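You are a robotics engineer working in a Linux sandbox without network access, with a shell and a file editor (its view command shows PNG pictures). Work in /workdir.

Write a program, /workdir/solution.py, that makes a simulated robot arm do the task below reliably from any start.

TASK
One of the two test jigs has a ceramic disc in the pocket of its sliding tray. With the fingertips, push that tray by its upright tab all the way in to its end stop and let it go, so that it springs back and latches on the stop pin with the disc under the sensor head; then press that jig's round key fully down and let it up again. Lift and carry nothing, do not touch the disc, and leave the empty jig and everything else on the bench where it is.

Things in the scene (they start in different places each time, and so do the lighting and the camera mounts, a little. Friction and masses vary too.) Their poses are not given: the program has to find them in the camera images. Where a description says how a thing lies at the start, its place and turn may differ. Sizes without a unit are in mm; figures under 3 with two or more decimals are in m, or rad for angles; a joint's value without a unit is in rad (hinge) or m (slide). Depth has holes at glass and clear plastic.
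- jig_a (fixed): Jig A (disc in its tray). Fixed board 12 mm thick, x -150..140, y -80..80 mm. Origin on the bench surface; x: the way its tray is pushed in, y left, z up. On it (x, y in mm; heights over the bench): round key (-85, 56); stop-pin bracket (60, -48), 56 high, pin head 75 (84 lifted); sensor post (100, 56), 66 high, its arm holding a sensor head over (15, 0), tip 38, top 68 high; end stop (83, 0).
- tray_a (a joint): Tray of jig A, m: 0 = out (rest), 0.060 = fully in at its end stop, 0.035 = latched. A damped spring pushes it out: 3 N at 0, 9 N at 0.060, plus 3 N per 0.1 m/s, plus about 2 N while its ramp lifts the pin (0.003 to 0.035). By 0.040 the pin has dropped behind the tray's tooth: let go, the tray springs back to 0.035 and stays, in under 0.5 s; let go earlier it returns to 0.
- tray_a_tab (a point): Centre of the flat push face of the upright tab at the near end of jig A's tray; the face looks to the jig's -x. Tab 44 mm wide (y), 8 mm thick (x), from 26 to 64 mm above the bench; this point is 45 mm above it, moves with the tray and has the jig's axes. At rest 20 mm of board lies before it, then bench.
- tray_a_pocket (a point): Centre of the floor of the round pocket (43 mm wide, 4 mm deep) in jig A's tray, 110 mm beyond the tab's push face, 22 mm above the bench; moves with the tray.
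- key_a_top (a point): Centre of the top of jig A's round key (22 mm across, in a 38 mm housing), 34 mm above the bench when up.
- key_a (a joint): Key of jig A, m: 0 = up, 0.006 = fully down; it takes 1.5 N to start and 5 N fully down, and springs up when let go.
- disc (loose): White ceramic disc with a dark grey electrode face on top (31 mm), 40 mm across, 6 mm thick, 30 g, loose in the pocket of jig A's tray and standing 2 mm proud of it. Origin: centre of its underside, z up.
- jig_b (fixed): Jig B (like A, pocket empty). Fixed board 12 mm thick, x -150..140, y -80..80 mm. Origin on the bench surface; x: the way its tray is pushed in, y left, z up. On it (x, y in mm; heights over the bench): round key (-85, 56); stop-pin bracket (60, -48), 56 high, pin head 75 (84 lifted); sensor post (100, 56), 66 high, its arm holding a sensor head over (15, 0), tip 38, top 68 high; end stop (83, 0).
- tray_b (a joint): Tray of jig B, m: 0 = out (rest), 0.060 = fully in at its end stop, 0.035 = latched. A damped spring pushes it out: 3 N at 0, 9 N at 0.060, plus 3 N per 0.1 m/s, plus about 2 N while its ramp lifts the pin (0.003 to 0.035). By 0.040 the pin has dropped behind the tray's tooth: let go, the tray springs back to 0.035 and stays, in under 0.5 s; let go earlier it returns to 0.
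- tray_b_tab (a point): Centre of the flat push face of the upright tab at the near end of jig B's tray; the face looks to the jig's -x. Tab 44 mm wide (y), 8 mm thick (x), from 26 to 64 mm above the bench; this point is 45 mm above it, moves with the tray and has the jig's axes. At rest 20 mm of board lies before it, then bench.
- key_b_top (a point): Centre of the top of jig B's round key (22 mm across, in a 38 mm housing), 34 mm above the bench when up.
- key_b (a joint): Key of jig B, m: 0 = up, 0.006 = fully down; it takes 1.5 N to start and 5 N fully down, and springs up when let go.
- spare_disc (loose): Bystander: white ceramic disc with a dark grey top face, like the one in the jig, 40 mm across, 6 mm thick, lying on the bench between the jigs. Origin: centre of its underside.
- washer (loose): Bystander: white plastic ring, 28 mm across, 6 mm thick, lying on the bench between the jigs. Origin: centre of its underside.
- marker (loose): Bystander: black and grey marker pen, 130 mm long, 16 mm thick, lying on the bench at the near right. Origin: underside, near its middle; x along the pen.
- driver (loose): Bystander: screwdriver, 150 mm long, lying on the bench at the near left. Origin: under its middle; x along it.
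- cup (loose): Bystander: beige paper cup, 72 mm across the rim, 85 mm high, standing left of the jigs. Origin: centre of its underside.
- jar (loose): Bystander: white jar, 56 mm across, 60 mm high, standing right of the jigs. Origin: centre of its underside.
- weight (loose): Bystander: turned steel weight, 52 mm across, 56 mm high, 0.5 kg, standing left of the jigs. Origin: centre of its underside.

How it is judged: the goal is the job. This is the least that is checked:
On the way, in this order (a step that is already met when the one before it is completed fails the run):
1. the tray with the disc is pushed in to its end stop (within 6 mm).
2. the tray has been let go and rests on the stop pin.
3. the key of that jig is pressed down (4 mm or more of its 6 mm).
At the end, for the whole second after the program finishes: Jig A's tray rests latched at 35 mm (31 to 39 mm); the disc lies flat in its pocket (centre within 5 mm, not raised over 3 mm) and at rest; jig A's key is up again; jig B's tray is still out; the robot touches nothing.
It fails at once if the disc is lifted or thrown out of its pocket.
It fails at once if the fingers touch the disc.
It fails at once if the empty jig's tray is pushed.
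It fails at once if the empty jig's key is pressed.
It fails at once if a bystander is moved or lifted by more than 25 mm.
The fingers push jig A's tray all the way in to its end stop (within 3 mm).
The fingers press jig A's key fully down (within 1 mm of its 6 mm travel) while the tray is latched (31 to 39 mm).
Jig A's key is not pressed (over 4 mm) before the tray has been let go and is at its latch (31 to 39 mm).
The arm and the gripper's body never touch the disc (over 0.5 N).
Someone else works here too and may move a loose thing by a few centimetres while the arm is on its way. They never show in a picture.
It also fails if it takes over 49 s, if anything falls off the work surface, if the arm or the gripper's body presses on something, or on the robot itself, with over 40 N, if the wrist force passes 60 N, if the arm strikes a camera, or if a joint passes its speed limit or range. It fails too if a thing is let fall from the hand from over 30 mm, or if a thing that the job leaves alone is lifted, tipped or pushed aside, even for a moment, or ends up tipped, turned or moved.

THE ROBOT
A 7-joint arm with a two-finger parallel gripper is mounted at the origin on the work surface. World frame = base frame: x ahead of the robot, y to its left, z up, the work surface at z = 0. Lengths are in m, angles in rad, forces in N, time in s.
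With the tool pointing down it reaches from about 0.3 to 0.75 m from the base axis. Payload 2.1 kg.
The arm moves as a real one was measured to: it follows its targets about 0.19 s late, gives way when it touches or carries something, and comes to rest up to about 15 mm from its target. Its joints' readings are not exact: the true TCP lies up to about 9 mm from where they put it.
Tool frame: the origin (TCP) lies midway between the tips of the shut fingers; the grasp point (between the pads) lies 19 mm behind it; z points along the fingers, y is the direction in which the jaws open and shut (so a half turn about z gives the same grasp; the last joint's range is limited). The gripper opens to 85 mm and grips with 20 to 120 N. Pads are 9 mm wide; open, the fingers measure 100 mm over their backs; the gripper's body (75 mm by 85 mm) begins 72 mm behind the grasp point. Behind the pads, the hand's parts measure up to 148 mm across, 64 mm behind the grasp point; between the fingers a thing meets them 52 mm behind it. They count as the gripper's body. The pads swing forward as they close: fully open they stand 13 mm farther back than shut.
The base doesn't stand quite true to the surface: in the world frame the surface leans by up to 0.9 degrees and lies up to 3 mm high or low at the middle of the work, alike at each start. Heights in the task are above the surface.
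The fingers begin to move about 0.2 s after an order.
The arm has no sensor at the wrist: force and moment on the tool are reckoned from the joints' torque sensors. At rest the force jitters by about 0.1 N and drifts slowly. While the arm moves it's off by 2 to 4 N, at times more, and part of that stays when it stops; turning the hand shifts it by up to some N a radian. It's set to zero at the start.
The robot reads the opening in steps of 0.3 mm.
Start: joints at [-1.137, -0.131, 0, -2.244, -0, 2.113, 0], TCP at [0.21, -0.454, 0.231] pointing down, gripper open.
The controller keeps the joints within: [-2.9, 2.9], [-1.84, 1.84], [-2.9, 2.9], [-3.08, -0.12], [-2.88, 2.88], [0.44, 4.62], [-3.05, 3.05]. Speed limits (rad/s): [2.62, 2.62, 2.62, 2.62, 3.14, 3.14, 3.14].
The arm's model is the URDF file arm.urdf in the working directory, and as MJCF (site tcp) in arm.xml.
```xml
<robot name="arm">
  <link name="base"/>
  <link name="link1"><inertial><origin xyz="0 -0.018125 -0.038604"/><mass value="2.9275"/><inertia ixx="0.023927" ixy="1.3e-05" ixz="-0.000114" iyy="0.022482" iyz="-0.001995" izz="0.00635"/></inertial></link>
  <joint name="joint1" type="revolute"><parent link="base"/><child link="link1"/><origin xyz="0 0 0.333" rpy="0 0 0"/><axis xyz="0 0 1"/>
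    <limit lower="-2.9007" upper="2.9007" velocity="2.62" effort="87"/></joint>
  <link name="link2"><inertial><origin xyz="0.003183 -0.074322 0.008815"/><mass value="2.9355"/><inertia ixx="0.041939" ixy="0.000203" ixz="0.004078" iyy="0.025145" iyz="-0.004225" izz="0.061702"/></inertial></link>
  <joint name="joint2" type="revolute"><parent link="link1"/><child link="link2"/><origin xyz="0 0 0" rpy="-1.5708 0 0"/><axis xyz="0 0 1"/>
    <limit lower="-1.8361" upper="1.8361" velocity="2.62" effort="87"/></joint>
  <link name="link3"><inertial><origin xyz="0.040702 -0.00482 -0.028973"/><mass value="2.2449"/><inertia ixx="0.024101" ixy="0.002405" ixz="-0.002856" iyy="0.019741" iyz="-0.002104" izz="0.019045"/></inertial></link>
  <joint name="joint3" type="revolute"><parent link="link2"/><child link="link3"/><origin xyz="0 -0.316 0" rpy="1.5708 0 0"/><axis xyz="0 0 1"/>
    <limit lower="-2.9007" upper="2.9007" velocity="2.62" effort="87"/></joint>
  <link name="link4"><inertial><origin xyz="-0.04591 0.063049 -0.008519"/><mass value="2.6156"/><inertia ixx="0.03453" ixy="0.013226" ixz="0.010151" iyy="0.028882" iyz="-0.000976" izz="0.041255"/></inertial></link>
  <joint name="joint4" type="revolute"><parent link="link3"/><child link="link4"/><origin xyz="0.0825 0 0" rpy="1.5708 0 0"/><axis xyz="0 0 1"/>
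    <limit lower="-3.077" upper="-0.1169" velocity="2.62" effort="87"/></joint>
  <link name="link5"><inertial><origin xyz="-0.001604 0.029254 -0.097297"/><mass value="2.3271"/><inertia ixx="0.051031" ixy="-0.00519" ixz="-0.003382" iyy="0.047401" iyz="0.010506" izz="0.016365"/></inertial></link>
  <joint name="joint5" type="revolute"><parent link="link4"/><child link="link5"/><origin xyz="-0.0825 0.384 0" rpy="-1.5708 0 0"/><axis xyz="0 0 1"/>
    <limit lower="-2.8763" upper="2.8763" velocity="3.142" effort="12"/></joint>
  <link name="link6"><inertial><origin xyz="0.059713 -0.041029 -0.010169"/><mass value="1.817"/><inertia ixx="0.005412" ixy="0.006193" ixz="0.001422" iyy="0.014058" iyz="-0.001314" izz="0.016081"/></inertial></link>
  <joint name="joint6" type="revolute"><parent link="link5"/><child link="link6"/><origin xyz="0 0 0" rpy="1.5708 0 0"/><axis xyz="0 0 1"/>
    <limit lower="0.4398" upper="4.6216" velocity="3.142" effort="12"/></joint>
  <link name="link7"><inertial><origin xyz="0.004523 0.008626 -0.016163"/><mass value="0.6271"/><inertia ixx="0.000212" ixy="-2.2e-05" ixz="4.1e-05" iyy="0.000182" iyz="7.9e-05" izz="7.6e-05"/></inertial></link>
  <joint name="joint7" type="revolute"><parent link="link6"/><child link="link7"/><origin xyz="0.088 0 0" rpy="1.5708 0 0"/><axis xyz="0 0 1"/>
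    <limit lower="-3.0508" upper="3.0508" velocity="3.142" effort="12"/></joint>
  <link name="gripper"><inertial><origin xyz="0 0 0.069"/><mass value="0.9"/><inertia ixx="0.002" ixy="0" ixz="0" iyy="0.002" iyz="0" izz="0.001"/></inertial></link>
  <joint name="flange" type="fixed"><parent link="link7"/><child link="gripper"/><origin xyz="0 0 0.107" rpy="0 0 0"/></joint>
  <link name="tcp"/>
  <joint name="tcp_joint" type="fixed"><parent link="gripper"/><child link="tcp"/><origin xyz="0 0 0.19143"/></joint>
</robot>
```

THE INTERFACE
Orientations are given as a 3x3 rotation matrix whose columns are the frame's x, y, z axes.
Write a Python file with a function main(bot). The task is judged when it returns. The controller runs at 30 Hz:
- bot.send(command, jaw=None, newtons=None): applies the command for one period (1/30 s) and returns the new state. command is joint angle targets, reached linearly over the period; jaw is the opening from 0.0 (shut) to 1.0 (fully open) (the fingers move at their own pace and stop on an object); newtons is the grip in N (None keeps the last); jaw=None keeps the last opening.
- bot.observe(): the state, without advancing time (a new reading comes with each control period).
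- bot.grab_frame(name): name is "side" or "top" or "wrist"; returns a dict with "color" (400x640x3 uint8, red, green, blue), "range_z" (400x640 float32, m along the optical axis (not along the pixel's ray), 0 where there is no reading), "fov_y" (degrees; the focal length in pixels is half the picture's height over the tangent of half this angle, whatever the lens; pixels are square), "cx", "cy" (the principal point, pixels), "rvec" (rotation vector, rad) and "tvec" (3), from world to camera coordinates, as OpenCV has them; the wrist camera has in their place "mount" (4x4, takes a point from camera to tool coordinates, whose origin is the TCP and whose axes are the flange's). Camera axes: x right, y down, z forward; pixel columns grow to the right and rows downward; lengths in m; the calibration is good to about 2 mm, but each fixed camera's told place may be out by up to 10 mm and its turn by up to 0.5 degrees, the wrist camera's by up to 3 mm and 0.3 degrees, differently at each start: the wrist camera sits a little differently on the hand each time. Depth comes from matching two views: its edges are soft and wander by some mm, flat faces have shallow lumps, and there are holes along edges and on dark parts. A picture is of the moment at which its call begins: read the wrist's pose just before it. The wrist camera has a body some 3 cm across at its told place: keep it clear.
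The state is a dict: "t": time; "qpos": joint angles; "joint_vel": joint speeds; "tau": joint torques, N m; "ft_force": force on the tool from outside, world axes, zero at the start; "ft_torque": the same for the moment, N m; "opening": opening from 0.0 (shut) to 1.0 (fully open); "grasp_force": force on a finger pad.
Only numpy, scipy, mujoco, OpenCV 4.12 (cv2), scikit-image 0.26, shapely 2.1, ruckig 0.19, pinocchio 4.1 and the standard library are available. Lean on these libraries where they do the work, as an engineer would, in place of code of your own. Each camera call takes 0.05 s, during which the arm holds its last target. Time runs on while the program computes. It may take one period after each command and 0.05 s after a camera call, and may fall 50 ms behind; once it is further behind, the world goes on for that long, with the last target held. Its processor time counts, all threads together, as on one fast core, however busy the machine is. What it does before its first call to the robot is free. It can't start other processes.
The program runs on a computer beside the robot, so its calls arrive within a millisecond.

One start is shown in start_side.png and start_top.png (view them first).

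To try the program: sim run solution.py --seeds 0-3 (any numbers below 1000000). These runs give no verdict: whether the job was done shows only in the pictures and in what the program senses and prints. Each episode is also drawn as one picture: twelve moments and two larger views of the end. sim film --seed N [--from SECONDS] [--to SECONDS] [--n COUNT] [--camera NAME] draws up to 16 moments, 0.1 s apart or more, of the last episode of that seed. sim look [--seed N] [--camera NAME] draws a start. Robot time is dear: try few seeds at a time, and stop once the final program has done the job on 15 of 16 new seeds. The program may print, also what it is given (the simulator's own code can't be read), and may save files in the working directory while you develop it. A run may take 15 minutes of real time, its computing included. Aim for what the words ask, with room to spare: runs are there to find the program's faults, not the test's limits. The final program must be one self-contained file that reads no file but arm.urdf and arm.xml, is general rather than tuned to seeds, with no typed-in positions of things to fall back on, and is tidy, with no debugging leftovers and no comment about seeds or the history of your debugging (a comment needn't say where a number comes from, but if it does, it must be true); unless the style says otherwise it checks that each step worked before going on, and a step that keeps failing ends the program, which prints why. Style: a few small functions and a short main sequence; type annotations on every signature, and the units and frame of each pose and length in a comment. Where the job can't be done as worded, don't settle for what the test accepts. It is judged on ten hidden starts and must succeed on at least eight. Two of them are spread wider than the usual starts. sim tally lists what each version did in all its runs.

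View /workdir/start_side.png

View /workdir/start_top.png

```bash
cd /workdir; ls -la; cat arm.xml; sim --help; sim run --help; sim look --help; nproc
```

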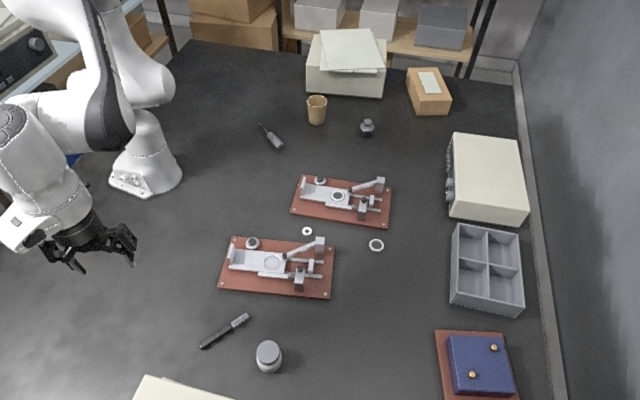

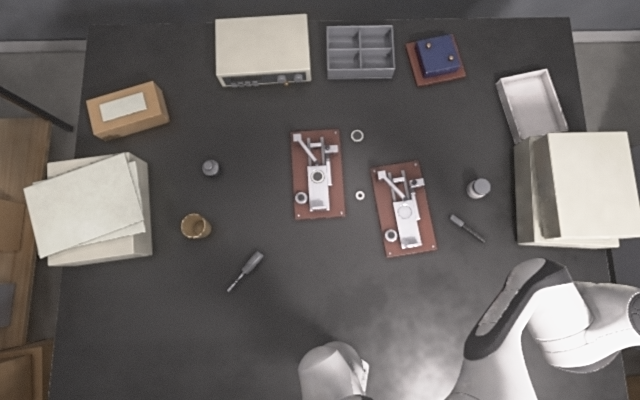

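```text
total 676
drwxr-xr-x  3 agent agent   4096 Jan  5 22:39 .
drwxr-xr-x 23 root  root    4096 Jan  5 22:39 ..
-rw-r--r--  1 agent agent   3549 Jan  1  1970 arm.urdf
-rw-r--r--  1 agent agent   2519 Jan  1  1970 arm.xml
drwxr-xr-x  2 agent agent   4096 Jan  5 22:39 pics
-rw-r--r--  1 agent agent 354573 Jan  1  1970 start_side.png
-rw-r--r--  1 agent agent 314591 Jan  1  1970 start_top.png
<mujoco model="arm">
  <compiler angle="radian" eulerseq="XYZ"/>
  <worldbody>
    <body name="link1" pos="0 0 0.333" euler="0 0 0">
      <joint name="joint1" axis="0 0 1" range="-2.9007 2.9007" armature="0.17"/>
      <inertial pos="0 -0.018125 -0.038604" mass="2.9275" fullinertia="0.023927 0.022482 0.00635 1.3e-05 -0.000114 -0.001995"/>
      <body name="link2" pos="0 0 0" euler="-1.5708 0 0">
        <joint name="joint2" axis="0 0 1" range="-1.8361 1.8361" armature="0.142"/>
        <inertial pos="0.003183 -0.074322 0.008815" mass="2.9355" fullinertia="0.041939 0.025145 0.061702 0.000203 0.004078 -0.004225"/>
        <body name="link3" pos="0 -0.316 0" euler="1.5708 0 0">
          <joint name="joint3" axis="0 0 1" range="-2.9007 2.9007" armature="0.112"/>
          <inertial pos="0.040702 -0.00482 -0.028973" mass="2.2449" fullinertia="0.024101 0.019741 0.019045 0.002405 -0.002856 -0.002104"/>
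          <body name="link4" pos="0.0825 0 0" euler="1.5708 0 0">
            <joint name="joint4" axis="0 0 1" range="-3.077 -0.1169" armature="0.115"/>
            <inertial pos="-0.04591 0.063049 -0.008519" mass="2.6156" fullinertia="0.03453 0.028882 0.041255 0.013226 0.010151 -0.000976"/>
            <body name="link5" pos="-0.0825 0.384 0" euler="-1.5708 0 0">
              <joint name="joint5" axis="0 0 1" range="-2.8763 2.8763" armature="0.0456"/>
              <inertial pos="-0.001604 0.029254 -0.097297" mass="2.3271" fullinertia="0.051031 0.047401 0.016365 -0.00519 -0.003382 0.010506"/>
              <body name="link6" pos="0 0 0" euler="1.5708 0 0">
                <joint name="joint6" axis="0 0 1" range="0.4398 4.6216" armature="0.0421"/>
                <inertial pos="0.059713 -0.041029 -0.010169" mass="1.817" fullinertia="0.005412 0.014058 0.016081 0.006193 0.001422 -0.001314"/>
                <body name="link7" pos="0.088 0 0" euler="1.5708 0 0">
                  <joint name="joint7" axis="0 0 1" range="-3.0508 3.0508" armature="0.0293"/>
                  <inertial pos="0.004523 0.008626 -0.016163" mass="0.6271" fullinertia="0.000212 0.000182 7.6e-05 -2.2e-05 4.1e-05 7.9e-05"/>
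                  <body name="gripper" pos="0 0 0.107" euler="0 0 0">
                    <inertial pos="0 0 0.069" mass="0.9" diaginertia="0.002 0.002 0.001"/>
                    <site name="tcp" pos="0 0 0.19143"/>
                  </body>
                </body>
              </body>
            </body>
          </body>
        </body>
      </body>
    </body>
  </worldbody>
</mujoco>usage: sim [-h] {run,look,film,tally} ...

positional arguments:
  {run,look,film,tally}

options:
  -h, --help            show this help message and exit
usage: sim run [-h] [--seeds SEEDS] [--film] program

positional arguments:
  program

options:
  -h, --help     show this help message and exit
  --seeds SEEDS
  --film
usage: sim look [-h] [--seed SEED] [--camera CAMERA]

options:
  -h, --help       show this help message and exit
  --seed SEED
  --camera CAMERA
4
```

```bash
cd /workdir; ls -la . pics; sim tally; for s in 1 2 3 4 5 6; do sim look --seed $s --camera top; done; sim look --seed 1 --camera wrist; sim film --help
```

```text
.:
total 676
drwxr-xr-x  3 agent agent   4096 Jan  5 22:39 .
drwxr-xr-x 23 root  root    4096 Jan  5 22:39 ..
-rw-r--r--  1 agent agent   3549 Jan  1  1970 arm.urdf
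-rw-r--r--  1 agent agent   2519 Jan  1  1970 arm.xml
drwxr-xr-x  2 agent agent   4096 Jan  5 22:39 pics
-rw-r--r--  1 agent agent 354573 Jan  1  1970 start_side.png
-rw-r--r--  1 agent agent 314591 Jan  1  1970 start_top.png

pics:
total 8
drwxr-xr-x 2 agent agent 4096 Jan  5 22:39 .
drwxr-xr-x 3 agent agent 4096 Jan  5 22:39 ..
no runs yet
picture: /workdir/pics/look_1.png
picture: /workdir/pics/look_2.png
picture: /workdir/pics/look_3.png
picture: /workdir/pics/look_4.png
picture: /workdir/pics/look_5.png
picture: /workdir/pics/look_6.png
picture: /workdir/pics/look_7.png
usage: sim film [-h] [--seed SEED] [--from START] [--to STOP] [--n N]
                [--camera CAMERA]

options:
  -h, --help       show this help message and exit
  --seed SEED
  --from START
  --to STOP
  --n N
  --camera CAMERA
```

```bash
cd /workdir; python3 -c "
import cv2,numpy as np
im=[cv2.imread(f'pics/look_{i}.png') for i in range(1,8)];print([i.shape for i in im])
im.append(im[0]*0)
cv2.imwrite('pics/m.png',np.vstack([np.hstack(im[i:i+2]) for i in range(0,8,2)]))"
```

View /workdir/pics/m.png

```text
[(400, 640, 3), (400, 640, 3), (400, 640, 3), (400, 640, 3), (400, 640, 3), (400, 640, 3), (400, 640, 3)]
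```

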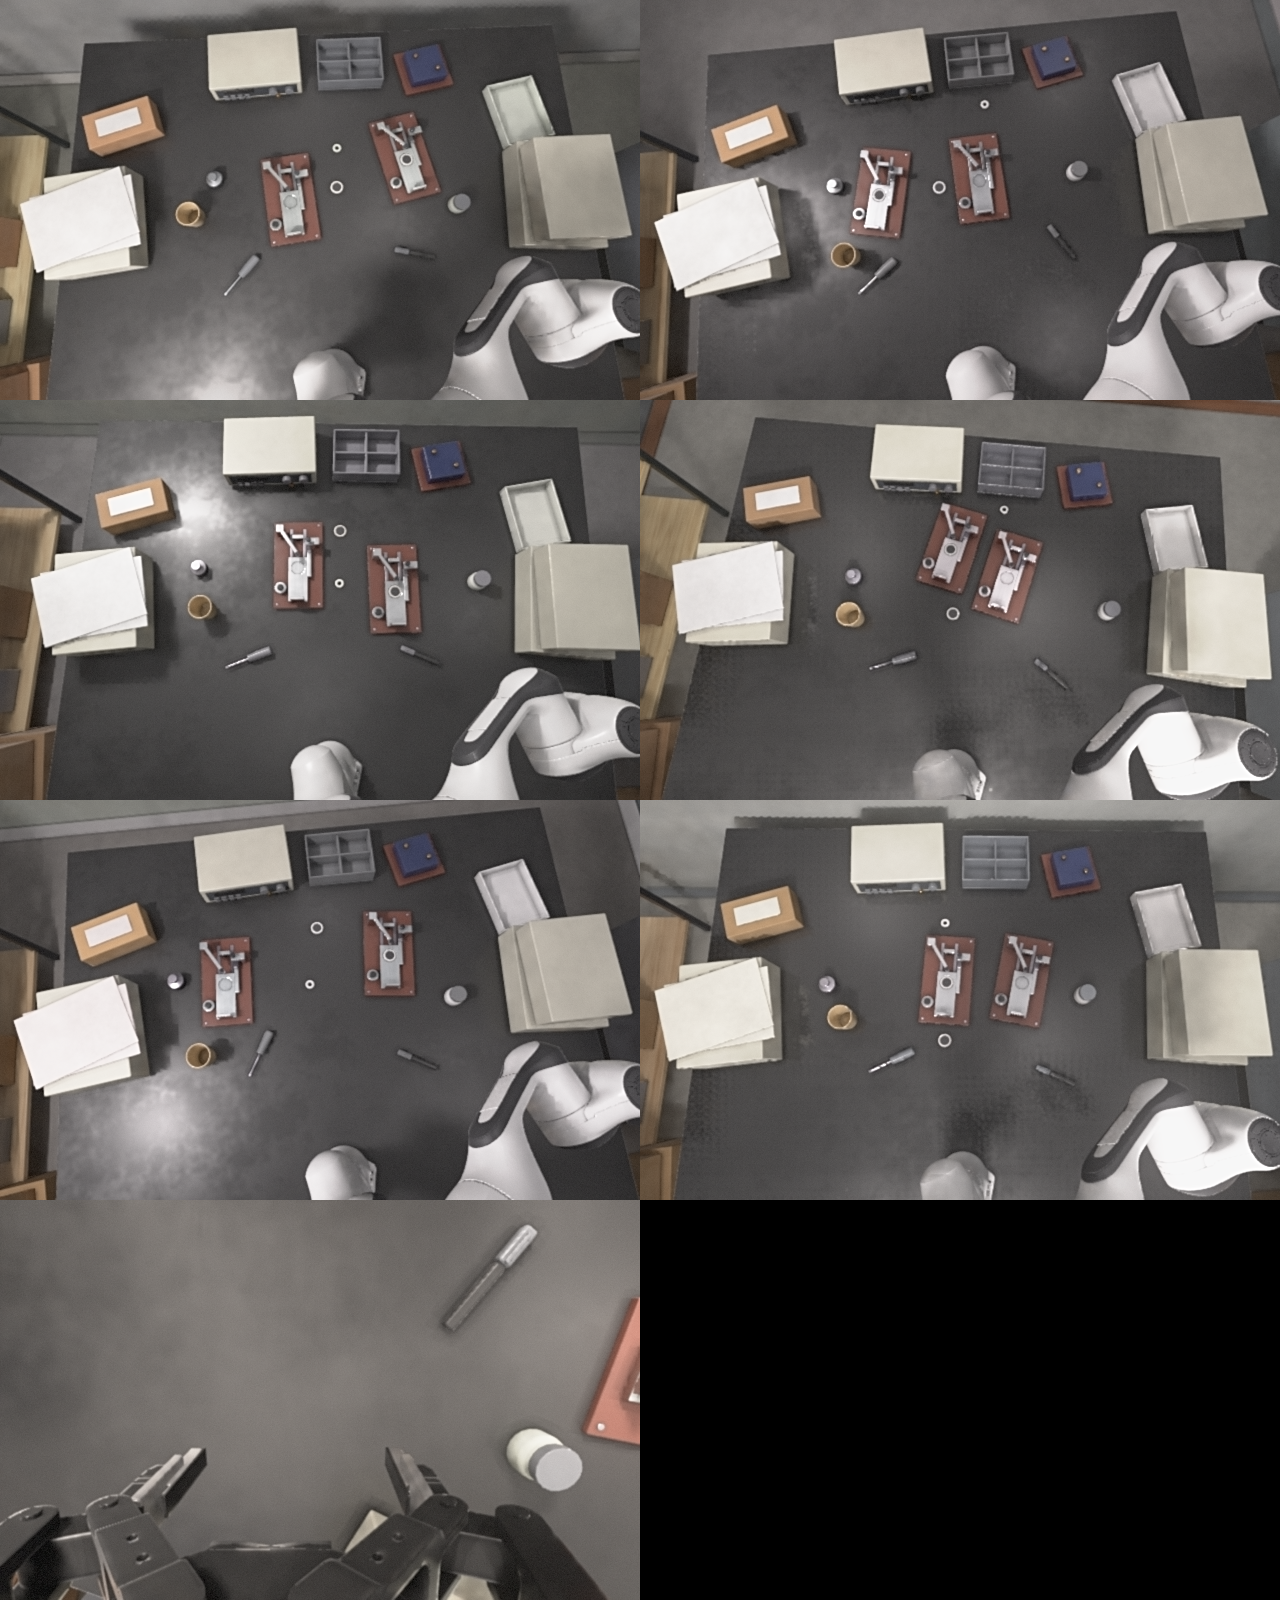

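```bash
cd /workdir; mkdir -p dev data; cat > dev/grab.py <<'E'
import pickle, numpy as np
def main(bot):
    d={n:bot.grab_frame(n) for n in ("top","side","wrist")}
    d['s']=bot.observe()
    tag="%06d"%int(abs(d['top']['tvec'][0])*1e6)
    pickle.dump(d,open(f'/workdir/data/start_{tag}.pkl','wb'))
    print(tag)
    for n in ("top","side","wrist"): print(n,{k:np.round(v,4) for k,v in d[n].items() if k not in('color','range_z')})
    print(d['s'])
E
sim run dev/grab.py --seeds 1-4; ls data pics
```

```text
seed 1: ran (1.45 s)
  peaks (forces smoothed over 0.04 s; joint_speed as a share of its limit): {'wrist_N': 0.05, 'joint_speed': 0.0}
  printed:
    042510
    top {'fov_y': np.float64(56.1893), 'cx': np.float64(322.8314), 'cy': np.float64(196.7975), 'rvec': array([ 2.0562, -2.1467,  0.2077]), 'tvec': array([0.0425, 0.5149, 1.1093])}
    side {'fov_y': np.float64(53.6861), 'cx': np.float64(315.4382), 'cy': np.float64(198.6647), 'rvec': array([ 2.3867,  0.2533, -0.1203]), 'tvec': array([-0.5139, -0.0314,  1.2567])}
    wrist {'fov_y': np.float64(58.9081), 'cx': np.float64(324.3833), 'cy': np.float64(195.6341), 'mount': array([[-3.000e-04,  9.709e-01,  2.396e-01, -6.690e-02],
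           [-1.000e+00, -2.000e-04, -6.000e-04, -1.100e-02],
           [-5.000e-04, -2.396e-01,  9.709e-01, -1.714e-01],
           [ 0.000e+00,  0.000e+00,  0.000e+00,  1.000e+00]])}
    {'t': 0.15, 'qpos': array([-1.13700086e+00, -1.31549861e-01,  2.27685113e-04, -2.24325104e+00,
           -9.27276299e-06,  2.11259120e+00,  1.40425274e-07]), 'joint_vel': array([-0.00010598, -0.00052083, -0.00060965,  0.00080255, -0.00034471,
           -0.00031648,  0.00024054]), 'tau': array([-1.98917632e-01, -2.59519169e+01, -3.40630585e-01,  2.30753596e+01,
            7.05039571e-01,  2.33356243e+00,  7.60230402e-03]), 'ft_force': array([ 0.00523459,  0.00429943, -0.02263294]), 'ft_torque': array([-0.00572962,  0.00628713, -0.01343808]), 'grasp_force': 0.0, 'opening': 1.0010772833723653}
seed 2: ran (1.45 s)
  peaks (forces smoothed over 0.04 s; joint_speed as a share of its limit): {'wrist_N': 0.05, 'joint_speed': 0.0}
  printed:
    063264
    top {'fov_y': np.float64(56.1893), 'cx': np.float64(322.8314), 'cy': np.float64(196.7975), 'rvec': array([ 1.9897, -2.2269,  0.227 ]), 'tvec': array([0.0633, 0.5262, 1.1192])}
    side {'fov_y': np.float64(53.6861), 'cx': np.float64(315.4382), 'cy': np.float64(198.6647), 'rvec': array([ 2.4084,  0.2909, -0.0843]), 'tvec': array([-0.5294, -0.0645,  1.2613])}
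    wrist {'fov_y': np.float64(58.9081), 'cx': np.float64(324.3833), 'cy': np.float64(195.6341), 'mount': array([[-3.000e-04,  9.709e-01,  2.396e-01, -6.690e-02],
           [-1.000e+00, -2.000e-04, -6.000e-04, -1.100e-02],
           [-5.000e-04, -2.396e-01,  9.709e-01, -1.714e-01],
           [ 0.000e+00,  0.000e+00,  0.000e+00,  1.000e+00]])}
    {'t': 0.15, 'qpos': array([-1.13699820e+00, -1.31543846e-01,  2.29151876e-04, -2.24325536e+00,
           -2.59574734e-06,  2.11259486e+00, -2.39139761e-06]), 'joint_vel': array([ 4.91059816e-04,  9.77816529e-05,  4.94230875e-04,  2.14104269e-04,
           -2.35837332e-04, -8.59440039e-04, -2.77686485e-04]), 'tau': array([ -0.22963257, -26.00580185,  -0.43039502,  23.10579517,
             0.69596674,   2.31786461,   0.07565919]), 'ft_force': array([-0.05066382, -0.04075301, -0.04818015]), 'ft_torque': array([ 0.00628632, -0.00992005,  0.00439063]), 'grasp_force': 0.0, 'opening': 1.0010772833723653}
seed 3: ran (1.45 s)
  peaks (forces smoothed over 0.04 s; joint_speed as a share of its limit): {'wrist_N': 0.05, 'joint_speed': 0.0}
  printed:
    014907
    top {'fov_y': np.float64(56.1893), 'cx': np.float64(322.8314), 'cy': np.float64(196.7975), 'rvec': array([ 2.1438, -2.0971,  0.1742]), 'tvec': array([0.0149, 0.5081, 1.1302])}
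    side {'fov_y': np.float64(53.6861), 'cx': np.float64(315.4382), 'cy': np.float64(198.6647), 'rvec': array([ 2.3863,  0.2946, -0.0978]), 'tvec': array([-0.5016, -0.0525,  1.2325])}
    wrist {'fov_y': np.float64(58.9081), 'cx': np.float64(324.3833), 'cy': np.float64(195.6341), 'mount': array([[-3.000e-04,  9.709e-01,  2.396e-01, -6.690e-02],
           [-1.000e+00, -2.000e-04, -6.000e-04, -1.100e-02],
           [-5.000e-04, -2.396e-01,  9.709e-01, -1.714e-01],
           [ 0.000e+00,  0.000e+00,  0.000e+00,  1.000e+00]])}
    {'t': 0.15, 'qpos': array([-1.13699987e+00, -1.31543992e-01,  2.30424694e-04, -2.24325450e+00,
            1.05616455e-06,  2.11258676e+00, -3.49326520e-06]), 'joint_vel': array([ 3.26912384e-04,  1.67542002e-04,  7.53581826e-04, -8.78960090e-05,
           -2.48906810e-04, -5.12049312e-04, -1.40943462e-04]), 'tau': array([ -0.23160926, -25.95275888,  -0.34340664,  23.07587441,
             0.62068838,   2.37674407,  -0.0332496 ]), 'ft_force': array([-0.06059517, -0.01322476, -0.05902026]), 'ft_torque': array([ 0.02413975,  0.0199976 , -0.01063402]), 'grasp_force': 0.0, 'opening': 1.0010772833723653}
seed 4: ran (1.45 s)
  peaks (forces smoothed over 0.04 s; joint_speed as a share of its limit): {'wrist_N': 0.05, 'joint_speed': 0.0}
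  printed:
    020099
    top {'fov_y': np.float64(56.1893), 'cx': np.float64(322.8314), 'cy': np.float64(196.7975), 'rvec': array([ 2.1885, -2.0053,  0.21  ]), 'tvec': array([-0.0201,  0.5228,  1.1062])}
    side {'fov_y': np.float64(53.6861), 'cx': np.float64(315.4382), 'cy': np.float64(198.6647), 'rvec': array([ 2.3634,  0.3473, -0.1315]), 'tvec': array([-0.4735, -0.0636,  1.307 ])}
    wrist {'fov_y': np.float64(58.9081), 'cx': np.float64(324.3833), 'cy': np.float64(195.6341), 'mount': array([[-3.000e-04,  9.709e-01,  2.396e-01, -6.690e-02],
           [-1.000e+00, -2.000e-04, -6.000e-04, -1.100e-02],
           [-5.000e-04, -2.396e-01,  9.709e-01, -1.714e-01],
           [ 0.000e+00,  0.000e+00,  0.000e+00,  1.000e+00]])}
    {'t': 0.15, 'qpos': array([-1.13699478e+00, -1.31550365e-01,  2.29449959e-04, -2.24325355e+00,
           -3.22906119e-07,  2.11259178e+00, -3.85977068e-06]), 'joint_vel': array([ 0.00098424, -0.00025992,  0.00033605,  0.00059748,  0.0005046 ,
           -0.00014795,  0.00032657]), 'tau': array([-2.12445208e-01, -2.59483837e+01, -3.93278169e-01,  2.30932518e+01,
            6.76110161e-01,  2.36770948e+00,  2.56776880e-02]), 'ft_force': array([ 0.0658258 , -0.01800096,  0.03455579]), 'ft_torque': array([-0.02260034,  0.00150723, -0.01483974]), 'grasp_force': 0.0, 'opening': 1.0010772833723653}
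4 run
data:
start_014907.pkl
start_020099.pkl
start_042510.pkl
start_063264.pkl

pics:
look_1.png
look_2.png
look_3.png
look_4.png
look_5.png
look_6.png
look_7.png
m.png
```

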